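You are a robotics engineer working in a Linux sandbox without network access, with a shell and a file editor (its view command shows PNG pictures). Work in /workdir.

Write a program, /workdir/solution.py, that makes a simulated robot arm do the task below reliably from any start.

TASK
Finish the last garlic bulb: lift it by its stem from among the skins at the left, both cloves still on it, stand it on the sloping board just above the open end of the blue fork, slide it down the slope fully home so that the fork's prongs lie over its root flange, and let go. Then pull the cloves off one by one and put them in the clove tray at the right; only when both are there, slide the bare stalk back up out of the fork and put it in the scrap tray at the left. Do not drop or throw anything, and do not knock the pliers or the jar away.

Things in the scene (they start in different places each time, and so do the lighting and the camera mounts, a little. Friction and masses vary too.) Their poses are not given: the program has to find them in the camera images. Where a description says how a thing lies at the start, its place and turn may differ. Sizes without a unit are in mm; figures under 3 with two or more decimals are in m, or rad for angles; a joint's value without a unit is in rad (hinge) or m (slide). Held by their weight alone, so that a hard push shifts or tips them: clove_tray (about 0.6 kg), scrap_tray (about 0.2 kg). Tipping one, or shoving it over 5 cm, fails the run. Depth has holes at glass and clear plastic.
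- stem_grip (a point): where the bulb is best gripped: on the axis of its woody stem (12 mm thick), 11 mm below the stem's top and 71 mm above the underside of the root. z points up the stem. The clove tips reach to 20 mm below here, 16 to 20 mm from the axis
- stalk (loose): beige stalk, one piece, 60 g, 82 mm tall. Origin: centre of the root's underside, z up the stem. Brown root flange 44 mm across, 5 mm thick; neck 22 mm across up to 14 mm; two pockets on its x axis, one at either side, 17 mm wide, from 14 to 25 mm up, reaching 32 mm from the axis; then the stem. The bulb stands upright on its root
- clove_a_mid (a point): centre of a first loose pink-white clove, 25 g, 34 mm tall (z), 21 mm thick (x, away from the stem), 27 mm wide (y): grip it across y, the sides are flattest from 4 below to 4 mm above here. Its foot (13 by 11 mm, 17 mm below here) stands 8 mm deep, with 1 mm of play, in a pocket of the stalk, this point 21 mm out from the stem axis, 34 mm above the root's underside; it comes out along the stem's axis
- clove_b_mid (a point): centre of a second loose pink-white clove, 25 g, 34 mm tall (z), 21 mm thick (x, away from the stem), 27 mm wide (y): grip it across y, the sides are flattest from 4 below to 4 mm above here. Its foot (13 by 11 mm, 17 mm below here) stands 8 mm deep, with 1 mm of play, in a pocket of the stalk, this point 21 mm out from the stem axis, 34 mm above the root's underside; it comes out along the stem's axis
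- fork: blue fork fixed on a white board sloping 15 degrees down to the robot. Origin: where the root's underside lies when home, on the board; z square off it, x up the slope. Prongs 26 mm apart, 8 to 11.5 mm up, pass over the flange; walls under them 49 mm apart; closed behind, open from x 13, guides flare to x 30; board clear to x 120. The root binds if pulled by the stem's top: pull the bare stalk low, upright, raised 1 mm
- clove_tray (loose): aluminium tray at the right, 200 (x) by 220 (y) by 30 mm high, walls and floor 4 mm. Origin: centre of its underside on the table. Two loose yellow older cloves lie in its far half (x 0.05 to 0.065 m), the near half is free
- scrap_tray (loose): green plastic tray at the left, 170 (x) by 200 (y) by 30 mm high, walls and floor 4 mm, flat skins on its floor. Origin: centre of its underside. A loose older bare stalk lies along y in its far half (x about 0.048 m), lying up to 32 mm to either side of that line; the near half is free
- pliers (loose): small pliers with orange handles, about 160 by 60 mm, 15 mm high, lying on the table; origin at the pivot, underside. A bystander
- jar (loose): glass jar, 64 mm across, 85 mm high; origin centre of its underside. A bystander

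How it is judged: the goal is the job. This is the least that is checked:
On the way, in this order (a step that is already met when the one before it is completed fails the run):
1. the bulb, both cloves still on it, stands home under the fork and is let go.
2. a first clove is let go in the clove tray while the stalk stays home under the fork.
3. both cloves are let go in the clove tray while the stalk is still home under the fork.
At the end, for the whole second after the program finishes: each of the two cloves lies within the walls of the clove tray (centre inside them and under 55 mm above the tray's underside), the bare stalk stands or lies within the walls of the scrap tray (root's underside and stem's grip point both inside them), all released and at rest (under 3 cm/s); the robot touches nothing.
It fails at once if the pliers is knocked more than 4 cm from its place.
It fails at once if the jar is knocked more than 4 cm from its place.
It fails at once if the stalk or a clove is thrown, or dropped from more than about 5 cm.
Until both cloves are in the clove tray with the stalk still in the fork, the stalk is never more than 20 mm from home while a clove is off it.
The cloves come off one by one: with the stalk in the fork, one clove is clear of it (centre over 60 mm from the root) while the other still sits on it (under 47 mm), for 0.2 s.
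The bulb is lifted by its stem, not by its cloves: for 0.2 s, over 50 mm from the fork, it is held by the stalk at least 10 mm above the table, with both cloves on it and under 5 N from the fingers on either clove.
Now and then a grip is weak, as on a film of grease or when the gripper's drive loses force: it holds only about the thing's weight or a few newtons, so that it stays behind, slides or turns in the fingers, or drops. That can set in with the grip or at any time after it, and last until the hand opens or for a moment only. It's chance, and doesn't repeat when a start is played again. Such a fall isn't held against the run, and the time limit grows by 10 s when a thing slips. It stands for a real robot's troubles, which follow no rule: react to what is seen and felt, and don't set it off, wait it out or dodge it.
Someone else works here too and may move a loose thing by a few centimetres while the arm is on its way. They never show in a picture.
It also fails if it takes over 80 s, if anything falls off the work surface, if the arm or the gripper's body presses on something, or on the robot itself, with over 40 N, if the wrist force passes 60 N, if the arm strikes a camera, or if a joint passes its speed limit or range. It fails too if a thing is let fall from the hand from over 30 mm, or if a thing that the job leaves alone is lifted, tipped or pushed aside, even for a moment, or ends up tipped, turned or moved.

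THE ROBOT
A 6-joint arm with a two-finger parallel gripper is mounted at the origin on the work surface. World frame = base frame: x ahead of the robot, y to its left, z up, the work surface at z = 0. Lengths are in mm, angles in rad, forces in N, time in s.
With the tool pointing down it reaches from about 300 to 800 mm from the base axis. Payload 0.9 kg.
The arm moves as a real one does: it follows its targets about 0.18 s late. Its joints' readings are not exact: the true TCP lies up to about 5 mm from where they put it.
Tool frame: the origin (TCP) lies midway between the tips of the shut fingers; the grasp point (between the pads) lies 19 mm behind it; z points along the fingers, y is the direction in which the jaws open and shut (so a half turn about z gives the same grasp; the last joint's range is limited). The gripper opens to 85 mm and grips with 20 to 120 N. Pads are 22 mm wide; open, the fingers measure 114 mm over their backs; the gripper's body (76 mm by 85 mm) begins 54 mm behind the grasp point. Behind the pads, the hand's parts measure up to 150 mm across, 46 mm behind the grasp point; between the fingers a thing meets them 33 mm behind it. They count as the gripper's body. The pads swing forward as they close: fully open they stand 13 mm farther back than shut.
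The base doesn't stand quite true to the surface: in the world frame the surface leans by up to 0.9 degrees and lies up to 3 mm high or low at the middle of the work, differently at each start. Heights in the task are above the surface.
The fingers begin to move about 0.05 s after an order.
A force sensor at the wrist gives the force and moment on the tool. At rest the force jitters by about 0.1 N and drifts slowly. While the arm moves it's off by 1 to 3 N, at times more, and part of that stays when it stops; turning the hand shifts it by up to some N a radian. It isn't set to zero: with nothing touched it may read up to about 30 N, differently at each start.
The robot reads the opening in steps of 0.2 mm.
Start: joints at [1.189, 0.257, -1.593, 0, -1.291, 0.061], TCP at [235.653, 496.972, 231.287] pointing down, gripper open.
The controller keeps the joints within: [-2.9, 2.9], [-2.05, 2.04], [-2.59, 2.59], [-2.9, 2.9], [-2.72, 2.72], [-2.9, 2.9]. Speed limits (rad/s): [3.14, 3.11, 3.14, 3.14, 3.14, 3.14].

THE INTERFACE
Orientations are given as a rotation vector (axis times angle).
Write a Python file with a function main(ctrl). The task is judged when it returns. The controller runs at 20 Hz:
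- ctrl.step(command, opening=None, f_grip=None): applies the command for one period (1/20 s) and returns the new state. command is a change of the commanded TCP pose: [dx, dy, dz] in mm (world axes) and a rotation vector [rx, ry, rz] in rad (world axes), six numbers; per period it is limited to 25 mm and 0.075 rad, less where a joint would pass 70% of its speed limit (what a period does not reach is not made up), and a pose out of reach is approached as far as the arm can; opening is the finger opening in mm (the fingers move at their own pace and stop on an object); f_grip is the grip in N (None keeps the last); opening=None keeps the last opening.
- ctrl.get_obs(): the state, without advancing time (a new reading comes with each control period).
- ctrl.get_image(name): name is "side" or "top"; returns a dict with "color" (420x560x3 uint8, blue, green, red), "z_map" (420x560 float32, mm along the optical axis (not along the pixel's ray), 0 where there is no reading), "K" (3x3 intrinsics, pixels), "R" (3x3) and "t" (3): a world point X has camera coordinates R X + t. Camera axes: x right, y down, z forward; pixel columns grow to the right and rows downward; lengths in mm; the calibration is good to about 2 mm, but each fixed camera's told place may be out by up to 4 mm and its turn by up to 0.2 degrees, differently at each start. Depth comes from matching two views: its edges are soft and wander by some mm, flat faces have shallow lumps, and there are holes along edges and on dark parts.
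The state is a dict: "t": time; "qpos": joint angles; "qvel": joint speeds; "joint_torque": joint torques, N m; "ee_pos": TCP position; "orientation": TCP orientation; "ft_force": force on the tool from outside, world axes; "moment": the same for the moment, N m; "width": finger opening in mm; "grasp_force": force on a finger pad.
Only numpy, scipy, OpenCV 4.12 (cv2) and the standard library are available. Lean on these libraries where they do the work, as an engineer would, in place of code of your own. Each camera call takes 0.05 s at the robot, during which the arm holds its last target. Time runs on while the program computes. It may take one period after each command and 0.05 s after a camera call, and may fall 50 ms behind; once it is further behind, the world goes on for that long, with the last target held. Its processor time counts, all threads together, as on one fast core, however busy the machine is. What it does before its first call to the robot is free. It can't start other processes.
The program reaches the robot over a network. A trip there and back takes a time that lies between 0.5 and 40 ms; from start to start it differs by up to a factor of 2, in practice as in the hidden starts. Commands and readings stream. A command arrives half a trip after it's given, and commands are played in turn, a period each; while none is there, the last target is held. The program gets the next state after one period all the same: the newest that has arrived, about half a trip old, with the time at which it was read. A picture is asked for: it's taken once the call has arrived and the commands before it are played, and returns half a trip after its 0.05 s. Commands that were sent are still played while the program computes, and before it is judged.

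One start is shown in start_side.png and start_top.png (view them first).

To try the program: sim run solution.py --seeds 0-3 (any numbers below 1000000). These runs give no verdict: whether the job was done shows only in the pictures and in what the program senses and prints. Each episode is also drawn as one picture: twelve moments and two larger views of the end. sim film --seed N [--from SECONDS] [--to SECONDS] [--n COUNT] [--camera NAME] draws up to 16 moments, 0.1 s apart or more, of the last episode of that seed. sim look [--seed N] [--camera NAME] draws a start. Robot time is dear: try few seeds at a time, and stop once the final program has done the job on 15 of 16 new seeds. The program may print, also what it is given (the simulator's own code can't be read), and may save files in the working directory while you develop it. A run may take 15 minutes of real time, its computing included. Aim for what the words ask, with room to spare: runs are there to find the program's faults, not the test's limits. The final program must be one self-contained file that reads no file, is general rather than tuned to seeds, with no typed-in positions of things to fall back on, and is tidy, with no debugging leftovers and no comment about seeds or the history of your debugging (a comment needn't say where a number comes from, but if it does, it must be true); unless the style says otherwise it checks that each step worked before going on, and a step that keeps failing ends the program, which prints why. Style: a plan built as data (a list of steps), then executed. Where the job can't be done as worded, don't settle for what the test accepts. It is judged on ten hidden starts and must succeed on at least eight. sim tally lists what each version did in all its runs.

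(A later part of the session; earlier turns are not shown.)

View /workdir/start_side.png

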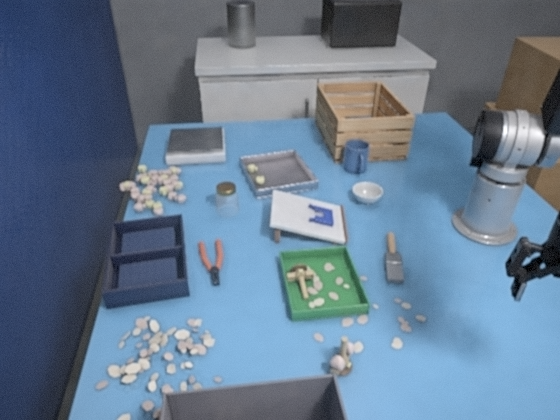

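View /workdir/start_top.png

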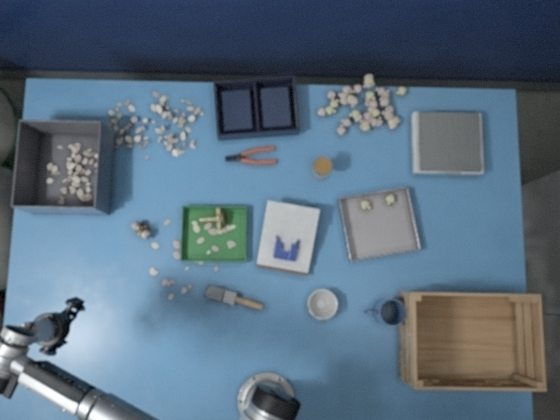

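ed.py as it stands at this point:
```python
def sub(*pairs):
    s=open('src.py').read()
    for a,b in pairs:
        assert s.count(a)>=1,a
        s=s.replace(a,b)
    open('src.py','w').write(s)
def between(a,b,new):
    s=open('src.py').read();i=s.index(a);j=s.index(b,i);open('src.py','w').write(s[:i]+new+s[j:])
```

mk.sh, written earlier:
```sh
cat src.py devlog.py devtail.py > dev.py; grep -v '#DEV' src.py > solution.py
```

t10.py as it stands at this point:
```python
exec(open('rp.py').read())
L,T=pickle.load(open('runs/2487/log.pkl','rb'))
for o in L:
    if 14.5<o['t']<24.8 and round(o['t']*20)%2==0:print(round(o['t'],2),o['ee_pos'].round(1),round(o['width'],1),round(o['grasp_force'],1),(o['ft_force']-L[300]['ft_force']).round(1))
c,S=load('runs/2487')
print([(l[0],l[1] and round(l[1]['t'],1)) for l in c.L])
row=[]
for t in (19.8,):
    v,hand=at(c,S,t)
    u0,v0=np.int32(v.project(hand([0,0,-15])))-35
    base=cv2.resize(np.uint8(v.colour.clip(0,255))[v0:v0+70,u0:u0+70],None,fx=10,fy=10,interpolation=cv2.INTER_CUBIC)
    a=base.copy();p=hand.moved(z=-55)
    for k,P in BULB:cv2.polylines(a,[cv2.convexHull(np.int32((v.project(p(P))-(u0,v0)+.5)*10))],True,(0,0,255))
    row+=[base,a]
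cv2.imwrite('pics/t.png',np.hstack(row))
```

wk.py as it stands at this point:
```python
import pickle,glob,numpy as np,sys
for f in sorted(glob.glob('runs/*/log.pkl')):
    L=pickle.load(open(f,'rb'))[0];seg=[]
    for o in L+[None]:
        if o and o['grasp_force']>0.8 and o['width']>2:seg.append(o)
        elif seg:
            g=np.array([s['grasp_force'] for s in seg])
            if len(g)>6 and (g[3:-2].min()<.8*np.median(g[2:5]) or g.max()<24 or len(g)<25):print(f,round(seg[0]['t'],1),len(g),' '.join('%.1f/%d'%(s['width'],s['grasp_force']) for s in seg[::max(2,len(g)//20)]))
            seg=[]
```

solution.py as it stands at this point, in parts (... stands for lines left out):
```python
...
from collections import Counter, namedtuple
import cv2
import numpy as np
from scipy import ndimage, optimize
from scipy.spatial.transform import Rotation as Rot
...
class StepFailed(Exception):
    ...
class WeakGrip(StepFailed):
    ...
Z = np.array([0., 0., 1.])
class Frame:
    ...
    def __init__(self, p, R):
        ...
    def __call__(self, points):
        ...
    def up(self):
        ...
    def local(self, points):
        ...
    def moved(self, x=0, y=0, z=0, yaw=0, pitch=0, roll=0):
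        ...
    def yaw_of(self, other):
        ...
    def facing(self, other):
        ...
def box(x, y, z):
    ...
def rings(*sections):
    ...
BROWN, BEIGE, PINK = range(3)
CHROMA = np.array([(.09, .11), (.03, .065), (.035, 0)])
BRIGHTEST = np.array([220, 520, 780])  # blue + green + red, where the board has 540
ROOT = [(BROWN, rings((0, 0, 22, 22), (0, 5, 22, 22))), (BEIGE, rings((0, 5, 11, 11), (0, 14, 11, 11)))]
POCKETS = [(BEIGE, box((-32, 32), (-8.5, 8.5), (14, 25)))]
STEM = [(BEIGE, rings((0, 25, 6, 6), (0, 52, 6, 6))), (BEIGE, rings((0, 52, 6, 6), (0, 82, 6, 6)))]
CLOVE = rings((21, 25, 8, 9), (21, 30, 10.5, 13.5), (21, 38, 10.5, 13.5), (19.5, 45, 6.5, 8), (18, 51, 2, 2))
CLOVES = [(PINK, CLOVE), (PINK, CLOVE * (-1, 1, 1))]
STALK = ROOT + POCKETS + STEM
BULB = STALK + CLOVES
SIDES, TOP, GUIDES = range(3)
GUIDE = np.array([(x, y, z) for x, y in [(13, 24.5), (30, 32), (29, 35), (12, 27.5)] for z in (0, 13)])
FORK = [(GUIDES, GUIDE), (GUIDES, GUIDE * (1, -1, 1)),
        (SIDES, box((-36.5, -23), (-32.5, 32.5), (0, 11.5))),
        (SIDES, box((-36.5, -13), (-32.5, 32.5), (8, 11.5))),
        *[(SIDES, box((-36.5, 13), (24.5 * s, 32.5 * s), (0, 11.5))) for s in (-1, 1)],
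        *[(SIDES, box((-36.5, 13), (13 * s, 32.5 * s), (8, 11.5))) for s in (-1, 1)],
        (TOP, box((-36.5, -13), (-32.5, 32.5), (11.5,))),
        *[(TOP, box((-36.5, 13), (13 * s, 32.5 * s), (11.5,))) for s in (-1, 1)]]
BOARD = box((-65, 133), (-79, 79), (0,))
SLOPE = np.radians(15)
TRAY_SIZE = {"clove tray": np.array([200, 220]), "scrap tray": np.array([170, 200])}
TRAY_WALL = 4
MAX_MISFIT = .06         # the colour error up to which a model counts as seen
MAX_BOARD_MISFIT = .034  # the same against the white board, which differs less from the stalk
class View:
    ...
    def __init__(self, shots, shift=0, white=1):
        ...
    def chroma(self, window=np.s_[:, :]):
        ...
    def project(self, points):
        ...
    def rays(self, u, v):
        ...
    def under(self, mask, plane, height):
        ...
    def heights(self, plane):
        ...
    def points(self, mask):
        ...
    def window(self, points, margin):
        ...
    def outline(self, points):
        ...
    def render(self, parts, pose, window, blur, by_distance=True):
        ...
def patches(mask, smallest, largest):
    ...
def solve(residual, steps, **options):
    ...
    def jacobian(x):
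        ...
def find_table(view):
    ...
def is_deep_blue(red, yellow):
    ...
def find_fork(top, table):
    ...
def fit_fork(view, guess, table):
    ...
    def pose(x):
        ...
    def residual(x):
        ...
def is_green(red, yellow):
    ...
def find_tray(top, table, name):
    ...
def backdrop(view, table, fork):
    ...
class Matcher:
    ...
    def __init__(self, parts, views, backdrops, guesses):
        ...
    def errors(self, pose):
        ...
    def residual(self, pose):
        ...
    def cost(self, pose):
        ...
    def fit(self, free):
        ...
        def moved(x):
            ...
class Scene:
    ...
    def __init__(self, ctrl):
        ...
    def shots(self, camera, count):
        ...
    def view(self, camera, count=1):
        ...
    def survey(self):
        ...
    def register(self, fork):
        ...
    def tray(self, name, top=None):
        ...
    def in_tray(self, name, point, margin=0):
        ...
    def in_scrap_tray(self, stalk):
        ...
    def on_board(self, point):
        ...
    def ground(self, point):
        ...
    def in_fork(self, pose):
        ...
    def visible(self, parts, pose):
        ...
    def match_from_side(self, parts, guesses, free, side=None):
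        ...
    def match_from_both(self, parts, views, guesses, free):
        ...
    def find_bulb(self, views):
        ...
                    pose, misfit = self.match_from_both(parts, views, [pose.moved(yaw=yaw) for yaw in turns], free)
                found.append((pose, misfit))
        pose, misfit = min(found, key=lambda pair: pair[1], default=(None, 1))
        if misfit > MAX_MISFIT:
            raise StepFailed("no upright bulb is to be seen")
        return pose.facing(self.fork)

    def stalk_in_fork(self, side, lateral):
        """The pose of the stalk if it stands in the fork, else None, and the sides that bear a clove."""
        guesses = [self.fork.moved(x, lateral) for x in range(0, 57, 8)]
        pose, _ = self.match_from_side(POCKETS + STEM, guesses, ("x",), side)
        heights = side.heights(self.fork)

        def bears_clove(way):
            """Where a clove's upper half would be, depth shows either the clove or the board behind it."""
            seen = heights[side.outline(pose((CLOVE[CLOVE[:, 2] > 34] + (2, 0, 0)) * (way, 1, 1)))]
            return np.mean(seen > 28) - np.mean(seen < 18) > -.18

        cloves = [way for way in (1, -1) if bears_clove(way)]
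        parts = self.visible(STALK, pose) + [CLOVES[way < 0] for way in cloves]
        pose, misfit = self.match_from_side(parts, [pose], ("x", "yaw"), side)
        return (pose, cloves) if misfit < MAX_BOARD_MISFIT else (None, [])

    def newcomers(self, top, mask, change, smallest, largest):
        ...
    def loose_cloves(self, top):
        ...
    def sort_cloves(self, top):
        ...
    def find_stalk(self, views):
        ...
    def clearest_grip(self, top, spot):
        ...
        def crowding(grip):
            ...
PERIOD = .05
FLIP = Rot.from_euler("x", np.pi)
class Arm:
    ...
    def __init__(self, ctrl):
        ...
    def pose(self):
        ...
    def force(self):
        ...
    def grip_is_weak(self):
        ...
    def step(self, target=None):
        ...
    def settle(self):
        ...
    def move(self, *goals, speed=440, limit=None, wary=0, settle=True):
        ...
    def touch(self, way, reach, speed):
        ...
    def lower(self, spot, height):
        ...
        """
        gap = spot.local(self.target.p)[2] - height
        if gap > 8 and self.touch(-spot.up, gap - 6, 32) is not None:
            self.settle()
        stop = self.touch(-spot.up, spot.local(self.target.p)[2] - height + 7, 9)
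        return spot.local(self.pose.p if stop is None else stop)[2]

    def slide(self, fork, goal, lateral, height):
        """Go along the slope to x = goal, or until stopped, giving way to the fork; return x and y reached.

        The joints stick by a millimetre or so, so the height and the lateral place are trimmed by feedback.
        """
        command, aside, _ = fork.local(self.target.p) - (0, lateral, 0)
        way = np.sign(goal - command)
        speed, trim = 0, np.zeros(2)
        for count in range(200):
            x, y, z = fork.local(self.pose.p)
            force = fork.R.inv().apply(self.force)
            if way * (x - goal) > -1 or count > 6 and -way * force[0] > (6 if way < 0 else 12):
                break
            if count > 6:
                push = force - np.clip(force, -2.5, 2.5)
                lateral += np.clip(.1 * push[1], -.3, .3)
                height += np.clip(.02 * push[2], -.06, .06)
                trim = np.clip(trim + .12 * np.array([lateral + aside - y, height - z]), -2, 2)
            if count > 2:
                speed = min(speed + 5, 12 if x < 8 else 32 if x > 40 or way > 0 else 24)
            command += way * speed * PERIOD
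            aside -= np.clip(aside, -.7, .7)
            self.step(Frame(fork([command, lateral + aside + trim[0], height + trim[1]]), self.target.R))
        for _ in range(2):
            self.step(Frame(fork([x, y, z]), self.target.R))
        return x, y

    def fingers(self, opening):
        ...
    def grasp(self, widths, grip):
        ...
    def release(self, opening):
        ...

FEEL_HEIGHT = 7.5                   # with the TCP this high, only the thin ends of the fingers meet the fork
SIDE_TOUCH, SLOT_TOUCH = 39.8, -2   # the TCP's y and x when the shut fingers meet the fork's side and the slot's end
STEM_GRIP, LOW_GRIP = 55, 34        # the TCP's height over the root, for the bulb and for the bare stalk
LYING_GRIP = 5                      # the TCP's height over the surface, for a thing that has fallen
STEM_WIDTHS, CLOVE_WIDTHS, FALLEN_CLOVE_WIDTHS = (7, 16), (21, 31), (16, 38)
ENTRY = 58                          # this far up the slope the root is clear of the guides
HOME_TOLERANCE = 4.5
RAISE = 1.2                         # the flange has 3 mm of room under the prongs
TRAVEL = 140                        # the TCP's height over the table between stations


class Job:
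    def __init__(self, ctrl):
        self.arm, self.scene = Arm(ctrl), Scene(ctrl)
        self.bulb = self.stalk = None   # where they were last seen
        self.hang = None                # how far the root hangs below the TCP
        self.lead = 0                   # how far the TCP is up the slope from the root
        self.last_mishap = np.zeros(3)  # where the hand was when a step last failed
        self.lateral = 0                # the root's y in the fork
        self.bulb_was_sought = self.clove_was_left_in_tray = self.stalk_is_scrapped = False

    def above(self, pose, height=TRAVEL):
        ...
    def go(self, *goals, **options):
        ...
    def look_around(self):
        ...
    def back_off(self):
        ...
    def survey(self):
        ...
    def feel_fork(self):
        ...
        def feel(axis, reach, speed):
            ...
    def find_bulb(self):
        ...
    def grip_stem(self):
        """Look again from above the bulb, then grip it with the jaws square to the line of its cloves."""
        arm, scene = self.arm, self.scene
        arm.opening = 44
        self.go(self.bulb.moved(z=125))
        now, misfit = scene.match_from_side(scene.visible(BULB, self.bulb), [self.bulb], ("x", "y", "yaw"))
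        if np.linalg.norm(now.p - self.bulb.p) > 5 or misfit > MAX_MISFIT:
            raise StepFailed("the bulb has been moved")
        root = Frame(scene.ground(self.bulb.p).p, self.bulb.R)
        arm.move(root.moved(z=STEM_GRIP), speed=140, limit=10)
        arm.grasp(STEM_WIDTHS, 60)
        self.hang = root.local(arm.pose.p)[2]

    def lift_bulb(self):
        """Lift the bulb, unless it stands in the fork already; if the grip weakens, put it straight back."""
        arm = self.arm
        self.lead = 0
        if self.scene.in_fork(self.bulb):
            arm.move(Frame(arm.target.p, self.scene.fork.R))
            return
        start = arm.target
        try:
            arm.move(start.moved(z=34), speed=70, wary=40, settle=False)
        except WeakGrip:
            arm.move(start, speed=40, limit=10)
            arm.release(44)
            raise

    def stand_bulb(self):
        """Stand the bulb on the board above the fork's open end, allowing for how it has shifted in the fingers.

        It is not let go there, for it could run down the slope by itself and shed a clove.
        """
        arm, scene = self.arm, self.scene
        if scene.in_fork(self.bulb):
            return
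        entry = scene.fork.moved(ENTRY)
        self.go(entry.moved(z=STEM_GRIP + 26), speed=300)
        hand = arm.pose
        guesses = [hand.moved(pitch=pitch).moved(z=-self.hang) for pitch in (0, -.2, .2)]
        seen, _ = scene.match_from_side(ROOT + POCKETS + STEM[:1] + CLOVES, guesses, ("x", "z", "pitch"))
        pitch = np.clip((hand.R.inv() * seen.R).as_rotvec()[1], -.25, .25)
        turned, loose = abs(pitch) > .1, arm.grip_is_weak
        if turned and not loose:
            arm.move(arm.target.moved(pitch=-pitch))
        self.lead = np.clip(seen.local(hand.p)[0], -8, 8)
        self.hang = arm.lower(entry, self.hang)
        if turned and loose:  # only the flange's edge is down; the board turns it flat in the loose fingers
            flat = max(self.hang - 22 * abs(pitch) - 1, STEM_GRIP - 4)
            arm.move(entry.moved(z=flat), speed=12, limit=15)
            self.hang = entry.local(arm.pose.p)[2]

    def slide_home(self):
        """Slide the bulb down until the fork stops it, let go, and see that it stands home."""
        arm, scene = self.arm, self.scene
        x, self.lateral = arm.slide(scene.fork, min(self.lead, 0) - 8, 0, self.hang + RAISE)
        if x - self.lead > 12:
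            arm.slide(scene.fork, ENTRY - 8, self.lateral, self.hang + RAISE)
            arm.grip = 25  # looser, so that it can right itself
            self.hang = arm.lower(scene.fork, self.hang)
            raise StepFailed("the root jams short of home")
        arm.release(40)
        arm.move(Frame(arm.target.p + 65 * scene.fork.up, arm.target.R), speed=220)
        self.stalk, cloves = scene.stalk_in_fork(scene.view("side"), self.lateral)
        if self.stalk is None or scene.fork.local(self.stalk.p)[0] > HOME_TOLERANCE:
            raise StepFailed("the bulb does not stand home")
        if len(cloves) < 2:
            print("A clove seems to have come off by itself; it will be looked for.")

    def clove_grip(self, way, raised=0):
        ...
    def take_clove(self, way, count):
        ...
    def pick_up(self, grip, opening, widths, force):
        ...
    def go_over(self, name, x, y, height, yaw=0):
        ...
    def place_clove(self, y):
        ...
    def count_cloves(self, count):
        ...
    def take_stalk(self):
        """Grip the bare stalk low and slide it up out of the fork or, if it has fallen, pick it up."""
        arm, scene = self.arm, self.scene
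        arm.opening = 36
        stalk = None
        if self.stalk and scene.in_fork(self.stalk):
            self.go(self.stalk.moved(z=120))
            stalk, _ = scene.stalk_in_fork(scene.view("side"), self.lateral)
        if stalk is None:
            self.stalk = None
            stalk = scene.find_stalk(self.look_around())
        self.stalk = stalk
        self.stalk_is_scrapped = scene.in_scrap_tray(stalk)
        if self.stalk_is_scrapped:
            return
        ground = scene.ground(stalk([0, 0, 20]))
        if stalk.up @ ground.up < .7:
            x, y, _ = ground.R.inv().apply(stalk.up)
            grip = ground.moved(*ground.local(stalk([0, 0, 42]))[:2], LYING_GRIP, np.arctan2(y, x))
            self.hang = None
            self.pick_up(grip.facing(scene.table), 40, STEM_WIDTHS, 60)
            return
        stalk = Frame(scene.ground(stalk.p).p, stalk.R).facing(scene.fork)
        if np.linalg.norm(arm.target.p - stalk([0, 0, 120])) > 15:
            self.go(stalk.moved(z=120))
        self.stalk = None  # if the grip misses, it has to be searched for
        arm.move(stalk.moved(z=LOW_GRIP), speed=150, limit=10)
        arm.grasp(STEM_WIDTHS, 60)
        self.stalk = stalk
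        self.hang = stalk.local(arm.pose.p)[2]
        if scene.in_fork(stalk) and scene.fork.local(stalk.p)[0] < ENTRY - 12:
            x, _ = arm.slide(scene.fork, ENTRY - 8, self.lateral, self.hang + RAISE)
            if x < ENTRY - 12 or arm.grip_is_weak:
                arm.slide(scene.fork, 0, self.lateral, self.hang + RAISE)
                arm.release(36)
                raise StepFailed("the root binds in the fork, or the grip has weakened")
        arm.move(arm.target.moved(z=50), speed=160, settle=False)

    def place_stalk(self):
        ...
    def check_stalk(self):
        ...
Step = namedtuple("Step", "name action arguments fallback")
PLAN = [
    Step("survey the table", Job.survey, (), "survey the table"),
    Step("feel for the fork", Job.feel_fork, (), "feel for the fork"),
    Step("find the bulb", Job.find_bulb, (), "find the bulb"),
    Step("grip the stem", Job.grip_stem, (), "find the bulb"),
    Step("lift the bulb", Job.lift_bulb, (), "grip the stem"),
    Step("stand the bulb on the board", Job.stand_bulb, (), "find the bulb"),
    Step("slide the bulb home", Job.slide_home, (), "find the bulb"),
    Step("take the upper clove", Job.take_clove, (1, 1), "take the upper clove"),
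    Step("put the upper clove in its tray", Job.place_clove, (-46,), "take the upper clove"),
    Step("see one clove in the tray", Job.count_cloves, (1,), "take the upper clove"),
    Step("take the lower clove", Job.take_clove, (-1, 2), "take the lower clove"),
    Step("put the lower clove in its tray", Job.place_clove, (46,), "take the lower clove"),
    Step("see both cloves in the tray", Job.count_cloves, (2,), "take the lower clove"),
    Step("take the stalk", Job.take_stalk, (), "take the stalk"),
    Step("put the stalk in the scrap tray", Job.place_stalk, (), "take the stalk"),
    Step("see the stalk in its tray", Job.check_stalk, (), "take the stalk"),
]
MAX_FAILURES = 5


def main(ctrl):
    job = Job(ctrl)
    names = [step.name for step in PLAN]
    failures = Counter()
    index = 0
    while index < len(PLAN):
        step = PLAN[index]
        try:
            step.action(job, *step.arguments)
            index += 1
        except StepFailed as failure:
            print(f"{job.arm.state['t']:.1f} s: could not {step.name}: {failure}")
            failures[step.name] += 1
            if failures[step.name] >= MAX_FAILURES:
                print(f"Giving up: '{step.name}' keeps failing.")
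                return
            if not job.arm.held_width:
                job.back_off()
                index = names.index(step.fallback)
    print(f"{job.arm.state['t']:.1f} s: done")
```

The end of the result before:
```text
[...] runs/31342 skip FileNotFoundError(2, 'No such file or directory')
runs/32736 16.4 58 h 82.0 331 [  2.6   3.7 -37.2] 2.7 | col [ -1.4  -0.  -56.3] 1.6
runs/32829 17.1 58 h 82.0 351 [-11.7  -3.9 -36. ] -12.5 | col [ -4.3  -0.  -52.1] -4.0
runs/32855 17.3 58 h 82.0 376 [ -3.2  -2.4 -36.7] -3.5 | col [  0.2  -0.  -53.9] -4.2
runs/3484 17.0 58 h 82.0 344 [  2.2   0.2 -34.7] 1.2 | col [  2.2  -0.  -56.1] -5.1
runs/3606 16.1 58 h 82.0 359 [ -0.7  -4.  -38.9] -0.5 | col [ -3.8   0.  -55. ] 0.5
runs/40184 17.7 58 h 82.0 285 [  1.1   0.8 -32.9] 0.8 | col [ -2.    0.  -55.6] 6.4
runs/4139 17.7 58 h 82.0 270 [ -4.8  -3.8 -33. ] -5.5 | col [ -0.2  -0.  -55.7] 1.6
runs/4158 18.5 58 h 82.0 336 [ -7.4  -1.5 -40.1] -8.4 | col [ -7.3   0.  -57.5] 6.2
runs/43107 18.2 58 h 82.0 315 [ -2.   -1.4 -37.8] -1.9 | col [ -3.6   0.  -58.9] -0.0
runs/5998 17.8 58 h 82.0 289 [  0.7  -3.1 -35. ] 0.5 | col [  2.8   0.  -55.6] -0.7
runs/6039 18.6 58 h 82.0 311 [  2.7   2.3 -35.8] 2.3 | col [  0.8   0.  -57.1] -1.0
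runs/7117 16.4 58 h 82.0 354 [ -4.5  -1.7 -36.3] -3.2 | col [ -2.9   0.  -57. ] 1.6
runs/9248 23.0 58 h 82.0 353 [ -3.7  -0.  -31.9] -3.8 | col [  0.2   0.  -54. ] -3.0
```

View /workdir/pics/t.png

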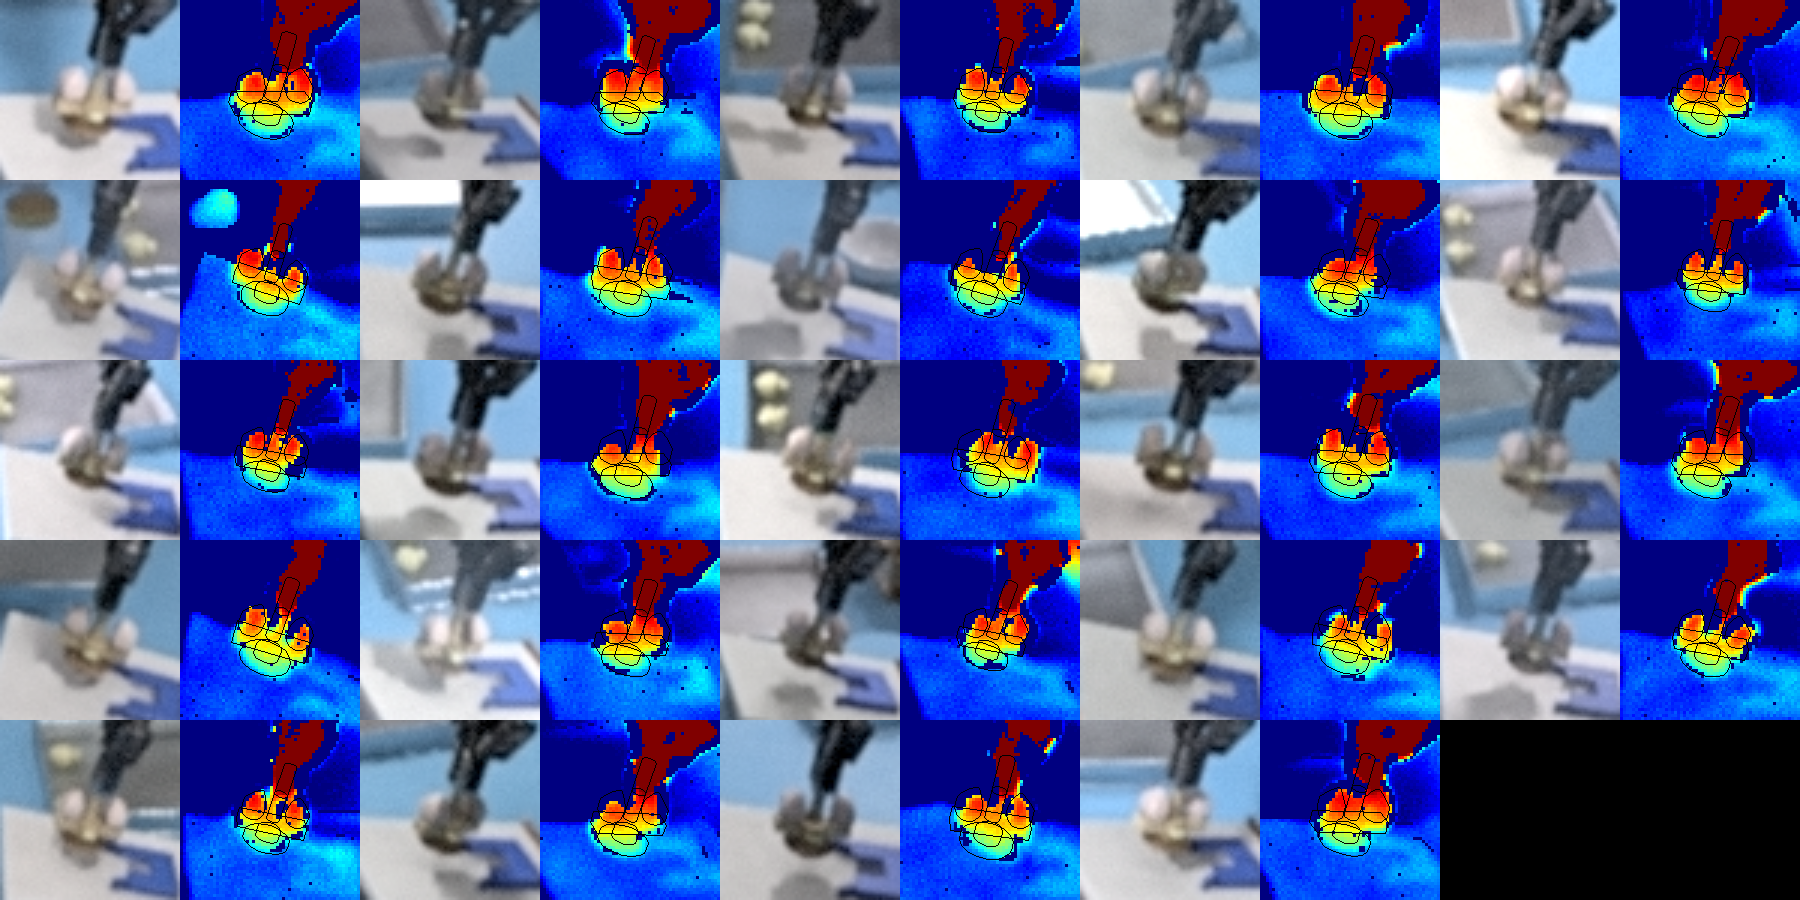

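```bash
cd /workdir && cat > t12.py <<'E'
exec(open('rp.py').read())
QUIET=True
R=[]
for d in sorted(glob.glob('runs/*')):
    try:c,S=load(d)
    except Exception as e:continue
    for l in c.L:
        if l[0]=='side' and l[1] and 7<l[1]['width']<16 and l[1]['t']<32 and l[1]['grasp_force']>0:
            v,hand=at(c,S,l[1]['t'])
            if np.linalg.norm(S.fork.local(hand.p)[:2]-(58,0))>15:continue
            r=[]
            for turn,hang in ((0,55),(0,52),(0,58),(.13,55),(.26,55),(.26,52)):
                pads=hand.moved(z=19,pitch=-turn)
                parts=[(k,P-(0,0,hang+19)) for k,P in ROOT+POCKETS+STEM[:1]+CLOVES]
                seen,m=S.match_from_side(parts,[pads.moved(pitch=p) for p in np.linspace(0,SLOPE,5)],("z","pitch"),v)
                r.append(np.degrees((pads.R.inv()*seen.R).as_rotvec()[1]))
            print(d,np.round(r,1));R.append(r);break
print(np.mean(R,0).round(1),np.std(R,0).round(1))
E
python3 t12.py
```

```text
runs/11850 [ 1.1  1.   1.3  8.6 16.3 15.9]
runs/11861 [-0.7 -0.9 -0.7  6.7 14.2 14.1]
runs/13026 [ 2.4  2.8  2.8 10.1 17.6 17.6]
runs/15018 [-2.7 -3.  -2.8  4.7 12.1 12.1]
runs/16187 [-2.  -2.  -1.5  5.8 13.2 13.5]
runs/1941 [-2.7 -3.3 -3.1  4.5 11.9 11.9]
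runs/23492 [-2.9 -3.1 -2.8  4.4 12.1 12.2]
runs/2388 [ 0.2  0.1  0.2  7.7 15.1 15.2]
runs/23961 [-1.7 -2.1 -1.7  6.  13.4 12.8]
runs/2487 [-5.3 -4.8 -4.7  2.5  9.9 10.6]
runs/27291 [-0.9 -1.  -0.8  6.5 13.9 14.2]
runs/32736 [ 1.2  1.4  1.1  8.7 16.  16.2]
runs/32829 [ 6.3  6.4  6.4 13.7 20.8 21. ]
runs/32855 [ 1.5  1.2  1.7  8.8 16.5 16.1]
runs/3484 [-0.5 -0.5 -0.5  7.  14.7 14.3]
runs/3606 [ 3.8  3.8  3.7 11.3 18.7 18.9]
runs/40184 [ 0.2 -0.1  1.2  7.4 14.9 14.9]
runs/4139 [ 0.  -0.2 -0.   7.4 14.9 14.6]
runs/4158 [ 5.   5.1  5.1 12.5 20.2 20.2]
runs/43107 [ 4.2  3.9  3.8 11.8 19.1 19.6]
runs/5998 [-2.7 -3.  -2.5  4.6 12.1 12.2]
runs/6039 [-0.3 -0.4 -0.4  7.1 14.6 14.5]
runs/7117 [ 2.3  2.1  2.3  9.7 17.4 17.5]
runs/9248 [ 0.8  0.6  0.7  8.1 15.6 15.5]
[ 0.3  0.2  0.4  7.7 15.2 15.2] [2.7 2.8 2.7 2.7 2.7 2.7]
```

```bash
cd /workdir && python3 - <<'E'
from ed import *
sub(('''        hand = arm.pose
        guesses = [hand.moved(pitch=pitch).moved(z=-self.hang) for pitch in (0, -.2, .2)]
        seen, _ = scene.match_from_side(ROOT + POCKETS + STEM[:1] + CLOVES, guesses, ("x", "z", "pitch"))
        pitch = np.clip((hand.R.inv() * seen.R).as_rotvec()[1], -.25, .25)
        log("held", hand.local(seen.p), np.degrees(pitch), _)  #DEV
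        turned, loose = abs(pitch) > .1, arm.grip_is_weak
''','''        pitch = scene.swing(arm.pose.moved(z=PADS), self.hang + PADS)
        turned, loose = pitch > .15, arm.grip_is_weak
'''),
('''        self.lead = np.clip(seen.local(hand.p)[0], -8, 8)
''',''),
('22 * abs(pitch) - 1','22 * pitch - 1'),
('''        self.lead = 0
        if self.scene.in_fork''','''        if self.scene.in_fork'''),
('''        self.lead = 0                   # how far the TCP is up the slope from the root
''',''),
('''        x, self.lateral = arm.slide(scene.fork, min(self.lead, 0) - 8, 0, self.hang + RAISE)
        if x - self.lead > 12:
            arm.slide(scene.fork, ENTRY - 8, self.lateral, self.hang + RAISE)
            arm.grip = 25  # looser, so that it can right itself
''','''        x, self.lateral = arm.slide(scene.fork, -10, 0, self.hang + RAISE, limit=6)
        if x > 14:  # it hangs askew; held loosely, it is pushed square by the tips of the prongs
            arm.grip = 20
            arm.slide(scene.fork, MOUTH, self.lateral, self.hang)
            arm.slide(scene.fork, MOUTH + 12, self.lateral, self.hang)
'''),
('''    def slide(self, fork, goal, lateral, height):
        """Go along the slope to x = goal, or until stopped, giving way to the fork; return x and y reached.
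''','''    def slide(self, fork, goal, lateral, height, limit=12):
        """Go along the slope to x = goal, or until the force against it passes `limit`; return x and y reached.
'''),
('''        The joints stick by a millimetre or so, so the height and the lateral place are trimmed by feedback.
''','''        The hand gives way to the fork's sides. As the joints stick a little, its place is trimmed by feedback.
'''),
('-way * force[0] > (6 if way < 0 else 12)','-way * force[0] > limit'),
('''                arm.slide(scene.fork, 0, self.lateral, self.hang + RAISE)
''','''                arm.slide(scene.fork, 0, self.lateral, self.hang + RAISE, limit=6)
'''),
('''HOME_TOLERANCE = 4.5
''','''MOUTH = 30                          # here its flange meets the tips of the prongs
PADS = 19                           # the grasp point's height over the TCP
HOME_TOLERANCE = 4.5
'''),
('''    def stalk_in_fork(self''','''    def swing(self, pads, length):
        """How far the bulb, its root this length below the tilted hand's pads, has swung towards plumb."""
        parts = [(kind, points - length * Z) for kind, points in ROOT + POCKETS + STEM[:1] + CLOVES]
        guesses = [pads.moved(pitch=pitch) for pitch in np.linspace(0, SLOPE, 5)]
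        seen, _ = self.match_from_side(parts, guesses, ("z", "pitch"))
        log("held", pads.local(seen.p), np.degrees((pads.R.inv() * seen.R).as_rotvec()[1]), _)  #DEV
        return np.clip((pads.R.inv() * seen.R).as_rotvec()[1], 0, SLOPE)

    def stalk_in_fork(self'''))
E
sh mk.sh
for a in .26 .11 -.1; do sed "s/arm.move(root.moved(z=STEM_GRIP), speed=140, limit=10)/arm.move(root.moved(z=STEM_GRIP+19,pitch=-($a)).moved(z=-19), speed=140, limit=10)/; s/^MAX_FAILURES/PLAN=PLAN[:7]\nMAX_FAILURES/" dev.py > inj$a.py; done
sim run inj.26.py --seeds 115 | grep -v 'calib\|tray'; sim run inj.11.py --seeds 5 | grep -v 'calib\|tray';  sim run inj-.1.py --seeds 6 | grep -v 'calib\|tray'
```

```text
seed 115: ran (28.02 s, 0.44 s of it while the program computed)
  peaks (forces smoothed over 0.04 s; joint_speed as a share of its limit): {'wrist_N': 23.88, 'joint_speed': 0.34}
  printed:
    0.0 fork [ 535.6 -145.2   45.6] 5.7 36.4 [ 2.7  3.7 -6.6] 4.5
    12.4 cand [472.5 237.7  -2.4] [-3.1 -4.6  3. ] 53.7 0.035
    14.8 relook [-0.7 -0.1 -0. ] 1.3 0.025
    16.7 grasp 10.0 58.5 [-0.4  0.1  3.1]
    20.1 held [-0.1  0.  -0.7] 10.1 0.018
    22.7 lowered -0.3
    25.4 slide 52 4.0 -0.3 0.6 [ 6.7  1.6 -0.1]
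    25.4 release 10.0 58.7
    26.6 stalk [ 1.4 -0.3 -0. ] -2.3 0.014 [1, -1]
    26.6 s: done
    runs/2487
seed 115 drawn, picture: /workdir/pics/film_96_115.png
1 run
seed 5: ran (26.65 s, 0.44 s of it while the program computed)
  peaks (forces smoothed over 0.04 s; joint_speed as a share of its limit): {'wrist_N': 36.87, 'joint_speed': 0.3}
  printed:
    0.0 fork [507.6  83.8  32.9] 11.6 35.5 [3.5 2.4 3.8] 10.3
    10.4 cand [358.5 339.1   8. ] [-1.1 -2.7  6.3] 7.0 0.019
    12.7 relook [ 0.3 -0.  -0. ] -2.4 0.017
    14.3 grasp 9.8 58.5 [-1.5 -0.3 10.6]
    17.5 held [0.3 0.  2. ] 6.6 0.013
    19.2 lowered 1.7
    20.6 slide 26 35.9 0.033 1.1 [ 7.3 -1.   0.4]
    21.4 slide 14 30.9 0.1 -0.3 [ 4.   0.9 13.1]
    22.1 slide 13 30.8 0.2 -0.3 [-15.2  -0.2  22.7]
    22.6 lowered -0.2
    22.6 s: could not slide the bulb home: the root jams short of home
    24.0 slide 25 14.0 -0.029 1.1 [ 6.2  0.3 -7.7]
    24.0 release 9.8 57.3
    25.3 stalk [-0.2 -0.  -0. ] -4.1 0.01 [1]
    A clove seems to have come off by itself; it will be looked for.
    25.3 s: done
    runs/11850
seed 5 drawn, picture: /workdir/pics/film_97_5.png
1 run
seed 6: ran (25.2 s, 0.42 s of it while the program computed)
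  peaks (forces smoothed over 0.04 s; joint_speed as a share of its limit): {'wrist_N': 19.85, 'joint_speed': 0.35}
  printed:
    0.0 fork [552.6  13.5  35.5] 10.3 37.2 [4.9 7.6 4.6] 8.8
    10.7 cand [386.1 210.1   6.8] [-1.  -1.2  7. ] -3.8 0.021
    12.9 relook [-0.7 -0.5  0. ] 5.0 0.022
    14.6 grasp 10.0 58.4 [-0.4 -0.   1.1]
    17.5 held [ 0.  -0.   2.7] -2.1 0.02
    19.5 lowered -1.5
    22.6 slide 60 -1.3 0.1 -0.1 [  6.2   0.5 -12.7]
    22.6 release 10.0 58.2
    23.8 stalk [-0.   0.1 -0. ] -0.4 0.014 [1, -1]
    23.8 s: done
    runs/32855
seed 6 drawn, picture: /workdir/pics/film_98_6.png
1 run
```

```bash
cd /workdir && cat > t10.py <<'E'
exec(open('rp.py').read())
L,T=pickle.load(open('runs/11850/log.pkl','rb'));QUIET=True
c,S=load('runs/11850')
z=[o for o in L if o['t']>18][0]['ft_force']
for o in L:
    if 18.8<o['t']<24.4:print(round(o['t'],2),S.fork.local(o['ee_pos']).round(1),round(o['width'],1),round(o['grasp_force'],1),S.fork.R.inv().apply(o['ft_force']-z).round(1))
row=[]
for t in (17.5,25.3):
    v,hand=at(c,S,t)
    u0,v0=np.int32(v.project(S.fork([25,0,40])))-45
    row.append(cv2.resize(np.uint8(v.colour.clip(0,255))[v0:v0+90,u0:u0+90],None,fx=8,fy=8,interpolation=cv2.INTER_CUBIC))
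cv2.imwrite('pics/t.png',np.hstack(row))
E
python3 t10.py
```

View /workdir/pics/t.png

```text
18.81 [58.7  0.1 59.1] 9.8 58.5 [-0.1 -0.1  0.1]
18.86 [58.7  0.2 58.6] 9.8 58.5 [-0.3  0.1  0.1]
18.91 [58.7  0.2 58.2] 9.8 58.6 [-0.4  0.2  1.4]
18.96 [58.6  0.2 57.9] 9.8 59.7 [-2.   0.4 11.5]
19.01 [58.6  0.2 57.8] 9.8 60.1 [-2.9  0.1 15.5]
19.06 [58.6  0.2 57.8] 9.8 60.3 [-3.2  0.2 17.2]
19.11 [58.6  0.2 57.8] 9.8 60.3 [-2.9 -0.  17.2]
19.16 [58.6  0.2 57.8] 9.8 60.0 [-2.4  0.  14.1]
19.21 [58.5  0.2 57.9] 9.8 59.4 [-0.9 -0.2  6.3]
19.26 [58.5  0.2 58. ] 9.8 59.2 [-0.4 -0.5  4.2]
19.31 [58.4  0.2 58. ] 9.8 59.1 [-0.  -0.3  3.9]
19.36 [58.3  0.2 58. ] 9.8 59.1 [ 0.1 -0.2  3.7]
19.41 [58.3  0.2 58. ] 9.8 59.0 [ 0.2 -0.3  3.5]
19.46 [58.3  0.2 58. ] 9.8 59.0 [ 0.5 -0.4  3.1]
19.51 [58.3  0.2 58.1] 9.8 58.6 [-0.   0.   0.9]
19.56 [58.1  0.2 58.4] 9.8 58.5 [ 0.2 -0.   0.2]
19.61 [57.6  0.2 58.5] 9.8 58.5 [0.2 0.1 0.1]
19.66 [56.5  0.2 58.7] 9.8 58.5 [0.3 0.4 0.1]
19.71 [55.2  0.1 58.9] 9.8 58.5 [ 0.2  0.4 -0.1]
19.76 [53.6  0.1 59.2] 9.8 58.5 [ 0.1  0.4 -0.1]
19.81 [52.1  0.1 59.4] 9.8 58.5 [ 0.1  0.1 -0.1]
19.86 [50.9  0.  59.5] 9.8 58.5 [-0.2  0.2  0.2]
19.91 [49.6  0.  59.6] 9.8 58.5 [ 0.1 -0.1 -0.2]
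19.96 [48.2 -0.  59.7] 9.8 58.5 [-0.6 -0.2 -0.1]
20.01 [46.7 -0.1 59.7] 9.8 58.5 [-0.3 -0.4  0. ]
20.06 [45.2 -0.1 59.7] 9.8 58.5 [-0.7  0.  -0.3]
20.11 [43.6 -0.2 59.6] 9.8 58.5 [-0.4 -0.1  0.3]
20.16 [42.1 -0.2 59.6] 9.8 58.5 [-0.2  0.1  0. ]
20.21 [40.5 -0.2 59.5] 9.8 58.5 [-0.1 -0.  -0. ]
20.26 [39.3 -0.3 59.5] 9.8 58.5 [1.2 0.4 0.3]
20.31 [38.5 -0.3 59.6] 9.8 58.5 [2.5 0.7 0.1]
20.36 [37.7 -0.2 59.8] 9.8 58.5 [ 4.2 -0.2  0.3]
20.41 [36.9 -0.  60. ] 9.8 58.5 [ 5.6 -0.4  0.1]
20.46 [36.2  0.1 60.1] 9.8 58.5 [ 7.  -0.9  0.3]
20.51 [35.6  0.2 60.3] 9.8 58.6 [ 8.4 -1.   0.2]
20.56 [35.   0.2 60.5] 9.8 58.5 [ 8.6 -1.3 -0.7]
20.61 [35.1  0.2 60.6] 9.8 58.4 [ 8.1 -0.7 -1. ]
20.66 [35.5  0.2 60.9] 9.8 58.2 [ 6.  -1.5 -2.6]
20.71 [36.2  0.3 61.3] 9.8 58.4 [ 4.7 -2.  -0.7]
20.76 [37.   0.3 61.2] 9.8 58.6 [ 4.5 -1.5  1.3]
20.81 [37.3  0.3 60.9] 9.8 58.6 [ 4.1 -1.2  1.4]
20.86 [37.2  0.3 60.4] 9.8 58.6 [ 4.7 -1.2  1.6]
20.91 [37.1  0.3 60. ] 9.8 58.6 [ 5.  -1.5  1.8]
20.96 [36.9  0.3 59.6] 9.8 58.6 [ 5.2 -1.3  1.4]
21.01 [36.8  0.3 59.5] 9.8 58.6 [ 4.7 -1.2 -0.4]
21.06 [36.7  0.3 59.5] 9.8 58.6 [ 4.5 -1.2 -0.5]
21.11 [36.3  0.3 59.3] 9.8 58.4 [ 5.5  2.5 -0. ]
21.16 [33.4  0.3 58.2] 9.8 58.6 [-0.4 -0.3  3.7]
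21.21 [31.7  0.2 57.6] 9.8 60.3 [ 1.4  0.5 17.2]
21.26 [31.1  0.2 57.6] 9.8 60.1 [ 3.7  1.  13. ]
21.31 [30.5  0.2 57.6] 9.8 60.1 [ 3.9  0.1 13.9]
21.36 [29.6  0.1 57.6] 9.8 60.1 [ 3.6  0.3 13.4]
21.41 [29.4  0.1 57.6] 9.8 59.9 [ 3.2  0.1 13.2]
21.46 [29.4  0.1 57.6] 9.8 59.9 [ 2.8  0.2 13.2]
21.51 [29.7  0.1 57.7] 9.8 59.6 [ 2.5 -0.   9.3]
21.56 [29.7  0.2 57.8] 9.8 59.4 [2.  0.2 7.5]
21.61 [29.6  0.2 57.9] 9.8 59.3 [ 1.8 -0.1  5.8]
21.66 [29.5  0.2 57.9] 9.8 59.0 [ 1.9 -0.2  3.6]
21.71 [29.6  0.2 58. ] 9.8 58.7 [ 1.3 -0.   1.6]
21.76 [29.8  0.2 58. ] 9.8 58.8 [-0.1 -0.2  3.2]
21.81 [30.   0.2 57.9] 9.8 59.1 [-2.4  0.1  5.9]
21.86 [30.3  0.2 57.9] 9.8 59.6 [-5.7  0.   9.9]
21.91 [30.6  0.2 57.9] 9.8 60.1 [-8.9  0.3 14.3]
21.96 [30.8  0.2 57.8] 9.8 60.5 [-11.9   0.   18.2]
22.01 [31.   0.3 57.8] 9.8 60.9 [-15.5  -0.1  22.5]
22.06 [31.2  0.3 57.8] 9.8 61.4 [-19.   -0.1  26.6]
22.11 [31.4  0.3 57.7] 9.8 62.0 [-20.8   0.2  32. ]
22.16 [31.3  0.3 57.7] 9.8 61.9 [-16.4   0.1  31.5]
22.21 [31.1  0.3 57.7] 9.8 61.9 [-12.9   0.3  29.3]
22.26 [30.9  0.3 57.8] 9.8 61.4 [-10.1  -0.1  25.7]
22.31 [30.7  0.3 57.8] 9.8 61.3 [-8.7 -0.7 25.6]
22.36 [30.7  0.3 57.7] 9.8 61.6 [-8.8 -0.6 29. ]
22.41 [30.7  0.3 57.7] 9.8 62.0 [-9.4 -0.6 33.4]
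22.46 [30.7  0.3 57.7] 9.8 62.2 [-10.1  -0.6  36.3]
22.51 [30.8  0.3 57.6] 9.8 62.4 [-10.2  -0.7  36.9]
22.56 [30.6  0.4 57.8] 9.8 60.4 [-5.6 -1.  16.2]
22.61 [30.3  0.4 57.9] 9.8 58.9 [-1.8 -1.   2.3]
22.66 [30.   0.4 58.1] 9.8 58.0 [ 0.2 -1.3 -4.7]
22.71 [29.8  0.4 58.2] 9.8 57.6 [ 1.1 -1.3 -8.1]
22.76 [29.8  0.4 58.1] 9.8 57.7 [ 1.3 -1.4 -7.2]
22.81 [29.9  0.4 58.1] 9.8 57.7 [ 1.  -1.1 -6.4]
22.86 [29.9  0.4 58.1] 9.8 57.7 [ 0.8 -1.  -7.2]
22.91 [29.9  0.4 58.2] 9.8 57.7 [ 0.7 -1.1 -8.4]
22.96 [29.8  0.4 58.2] 9.8 57.6 [ 0.9 -0.9 -9.8]
23.01 [29.5  0.4 58.3] 9.8 57.5 [  1.4  -0.9 -11.1]
23.06 [29.2  0.4 58.4] 9.8 57.4 [  2.   -0.9 -12.5]
23.11 [28.8  0.4 58.6] 9.8 57.3 [  2.7  -0.8 -13.8]
23.16 [28.3  0.4 58.7] 9.8 57.2 [  3.2  -0.5 -14.3]
23.21 [27.6  0.4 58.8] 9.8 56.9 [  3.7   0.2 -15.3]
23.26 [26.3  0.3 58.8] 9.8 56.9 [  2.8   0.2 -14.6]
23.31 [25.   0.3 58.7] 9.8 56.9 [  2.1   0.3 -13.9]
23.36 [23.8  0.3 58.7] 9.8 57.0 [  3.   -0.2 -12.9]
23.41 [22.6  0.2 58.7] 9.8 57.0 [  2.9  -0.2 -12.7]
23.46 [21.5  0.2 58.7] 9.8 57.1 [  2.6   0.2 -12.1]
23.51 [20.3  0.2 58.6] 9.8 57.1 [  2.3   0.3 -11.3]
23.56 [19.1  0.1 58.6] 9.8 57.2 [  1.9   0.2 -10.8]
23.61 [17.9  0.1 58.5] 9.8 57.3 [  1.3  -0.2 -10.2]
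23.66 [16.7  0.1 58.5] 9.8 57.4 [ 1.6  0.1 -9.6]
23.71 [15.7  0.1 58.5] 9.8 57.6 [ 2.4  0.2 -7.5]
23.76 [15.2  0.  58.6] 9.8 57.6 [ 3.8  0.1 -8.1]
23.81 [14.7  0.  58.8] 9.8 57.6 [ 4.9 -0.  -8.4]
23.86 [14.2 -0.  58.9] 9.8 57.6 [ 5.9  0.4 -7.9]
23.91 [13.2 -0.  58.8] 9.8 57.2 [  2.7   0.2 -12. ]
23.96 [10.8 -0.1 58.2] 9.8 57.3 [ -1.   -0.1 -10.1]
24.01 [10.1 -0.1 58.1] 9.8 57.4 [  0.6   0.  -10.8]
24.06 [ 9.8 -0.1 58.4] 12.2 0.0 [-1.7 -0.2  0.1]
24.11 [11.2  0.  59.4] 19.4 0.0 [-0.  -0.5  1.6]
24.16 [13.4  0.2 60.4] 26.9 0.0 [ 0.  -0.4  1.2]
24.21 [14.7  0.3 61. ] 34.3 0.0 [0.2 0.  1.4]
24.26 [15.1  0.3 61.1] 39.6 0.0 [0.2 0.1 1.1]
24.31 [15.   0.3 60.8] 40.0 0.0 [0.2 0.  1. ]
24.36 [14.9  0.3 60.4] 40.0 0.0 [-0.2  0.2  0.9]
```

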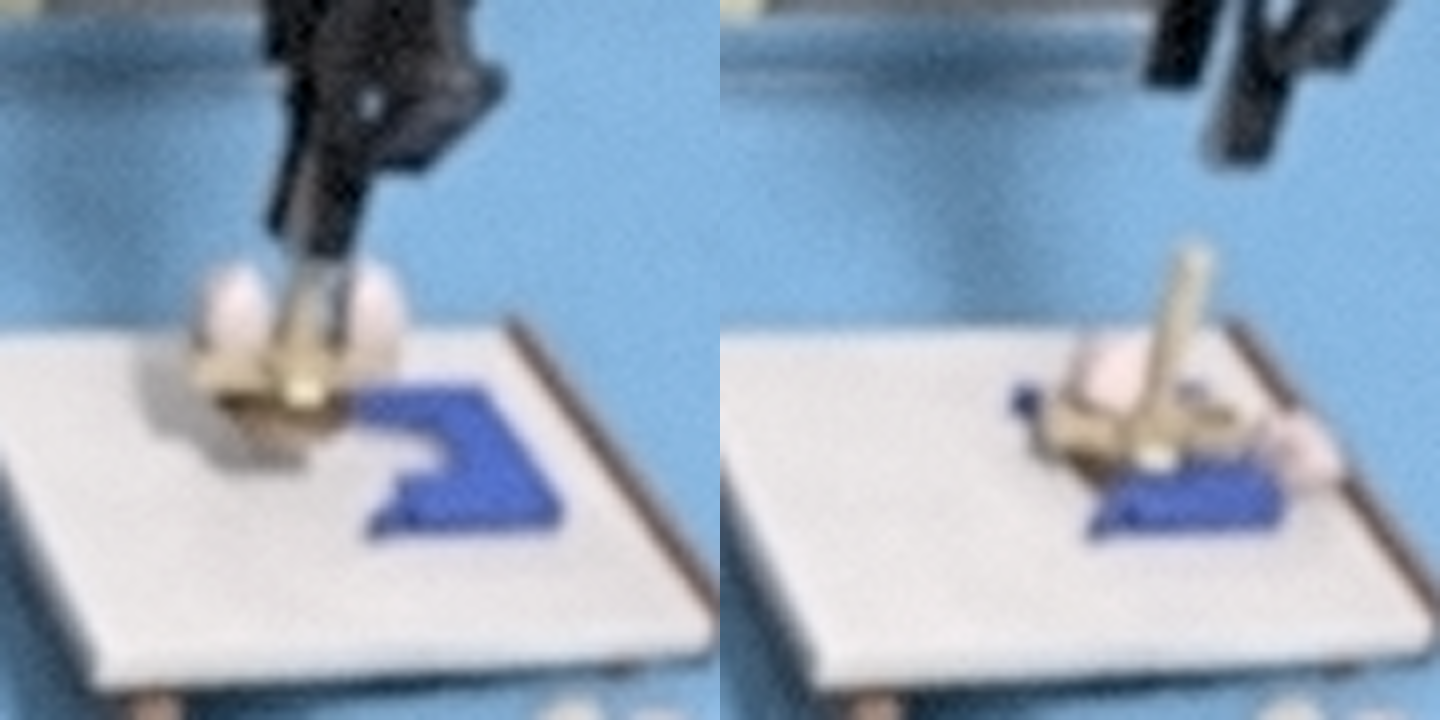

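```bash
cd /workdir && python3 - <<'E'
import pickle,glob,numpy as np
o=[]
for d in sorted(glob.glob('runs/*/log.pkl')):
    try:L,T=pickle.load(open(d,'rb'));T=np.array(T);o.append((d[5:-8],round(T[:,0].min(),1)))
    except Exception:pass
print([(a,float(b)) for a,b in o])
E
python3 - <<'E'
from ed import *
between('''        x, self.lateral = arm.slide(scene.fork, -10''','''            self.hang = arm.lower(scene.fork, self.hang)''','''        x, self.lateral = arm.slide(scene.fork, -10, 0, self.hang + RAISE, limit=6)
        if x > 12:  # it hangs askew, and the more its root leads the hand, the sooner it meets the prongs
            arm.slide(scene.fork, ENTRY - 4, self.lateral, self.hang + RAISE)
            pitch = np.clip((x - MOUTH) / (self.hang + PADS), -.08, .2)
            arm.move(arm.target.moved(z=5, pitch=-pitch))
''')
sub(('''MOUTH = 30                          # here its flange meets the tips of the prongs
''','''MOUTH = 26                          # here its flange has just passed under the tips of the prongs
'''))
E
grep -n -A22 'def slide_home' src.py; sh mk.sh
for a in .26 .11 .06 -.17; do sed "s/arm.move(root.moved(z=STEM_GRIP), speed=140, limit=10)/arm.move(root.moved(z=STEM_GRIP+19,pitch=-($a)).moved(z=-19), speed=140, limit=10)/; s/^MAX_FAILURES/PLAN=PLAN[:7]\nMAX_FAILURES/" dev.py > inj$a.py; done
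sim run inj.11.py --seeds 5 | grep -v 'calib\|tray';  sim run inj.26.py --seeds 7 | grep -v 'calib\|tray'
```

```text
[('11850', 14.0), ('11861', -5.2), ('13026', -2.9), ('15018', -4.7), ('16187', -3.8), ('1941', -5.8), ('19608', -2.8), ('2165', -0.3), ('23492', -7.1), ('2388', -5.4), ('23961', -5.4), ('2487', 4.0), ('27291', -4.0), ('31342', -5.1), ('32736', -4.7), ('32829', -0.7), ('32855', -1.3), ('3484', -3.2), ('3606', -0.2), ('40184', -6.0), ('4139', -4.2), ('4158', -3.4), ('43107', -0.5), ('5998', -5.6), ('6039', -4.7), ('7117', -2.6), ('9248', -1.6)]
838:    def slide_home(self):
839-        """Slide the bulb down until the fork stops it, let go, and see that it stands home."""
840-        arm, scene = self.arm, self.scene
841-        x, self.lateral = arm.slide(scene.fork, -10, 0, self.hang + RAISE, limit=6)
842-        if x > 12:  # it hangs askew, and the more its root leads the hand, the sooner it meets the prongs
843-            arm.slide(scene.fork, ENTRY - 4, self.lateral, self.hang + RAISE)
844-            pitch = np.clip((x - MOUTH) / (self.hang + PADS), -.08, .2)
845-            arm.move(arm.target.moved(z=5, pitch=-pitch))
846-            self.hang = arm.lower(scene.fork, self.hang)
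847-            raise StepFailed("the root jams short of home")
848-        arm.release(40)
849-        arm.move(Frame(arm.target.p + 65 * scene.fork.up, arm.target.R), speed=220)
850-        self.stalk, cloves = scene.stalk_in_fork(scene.view("side"), self.lateral)
851-        if self.stalk is None or scene.fork.local(self.stalk.p)[0] > HOME_TOLERANCE:
852-            raise StepFailed("the bulb does not stand home")
853-        if len(cloves) < 2:
854-            print("A clove seems to have come off by itself; it will be looked for.")
855-
856-    def clove_grip(self, way, raised=0):
857-        """The hand on the upper (1) or lower (-1) clove, leaning so that its knuckles miss the stem.
858-
859-        On the lower clove it leans less and stands farther out, as the elbow can be near its limit there.
860-        """
seed 5: ran (33.73 s, 0.44 s of it while the program computed)
  peaks (forces smoothed over 0.04 s; joint_speed as a share of its limit): {'wrist_N': 23.45, 'joint_speed': 0.3}
  printed:
    0.0 fork [507.6  83.8  32.9] 11.6 35.5 [3.5 2.4 3.8] 10.3
    10.4 cand [358.5 339.1   8. ] [-1.1 -2.7  6.3] 7.0 0.019
    12.7 relook [ 0.3 -0.  -0. ] -2.4 0.017
    14.3 grasp 9.8 58.5 [-1.5 -0.3 10.6]
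    14.5 WEAK 11.6 7.6 60
    14.8 release 11.8 1.3
    15.2 s: could not lift the bulb: the grip has weakened
    17.2 relook [ 0.2  1.9 -0. ] -2.2 0.018
    18.8 grasp 9.8 58.5 [-0.9 -0.4  9.3]
    22.1 held [ 0.2 -0.   1.9] 6.6 0.012
    23.7 lowered 1.6
    25.0 slide 25 36.7 -0.082 1.0 [ 6.2 -0.6  0.4]
    26.1 slide 20 53.3 0.6 -0.2 [-0.2  0.1  0.5]
    28.0 lowered -0.8
    28.0 s: could not slide the bulb home: the root jams short of home
    31.1 slide 60 -1.9 0.5 0.7 [ 6.7  1.  -1.6]
    31.1 release 9.8 58.3
    32.3 stalk [0.3 0.5 0. ] -5.4 0.009 [1, -1]
    32.3 s: done
    runs/11850
seed 5 drawn, picture: /workdir/pics/film_99_5.png
1 run
seed 7: ran (29.39 s, 0.42 s of it while the program computed)
  peaks (forces smoothed over 0.04 s; joint_speed as a share of its limit): {'wrist_N': 19.7, 'joint_speed': 0.65}
  printed:
    0.0 fork [551.   34.4  35.6] 2.8 35.2 [4.2 4.3 3. ] 1.7
    10.6 cand [482.6 179.5   1.6] [-2.  -2.4  0.9] 139.2 0.024
    12.8 relook [ 2.3 -1.3 -0. ] -7.0 0.022
    14.4 grasp 10.0 58.5 [-0.7 -0.3  6.2]
    14.6 WEAK 11.6 7.5 60
    14.9 release 11.8 2.5
    15.3 s: could not lift the bulb: the grip has weakened
    17.7 relook [ 1.3 -0.9  0. ] -5.6 0.022
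    19.2 grasp 10.0 58.5 [-0.8 -0.3  5.5]
    21.9 held [-0.   0.  -0.2] 10.6 0.019
    24.2 lowered 0.6
    26.8 slide 50 4.3 1.1 0.8 [ 6.  -1.3 -3.9]
    26.8 release 9.8 58.3
    28.0 stalk [ 0.4  1.1 -0. ] 6.6 0.016 [1, -1]
    28.0 s: done
    runs/15018
seed 7 drawn, picture: /workdir/pics/film_100_7.png
1 run
```

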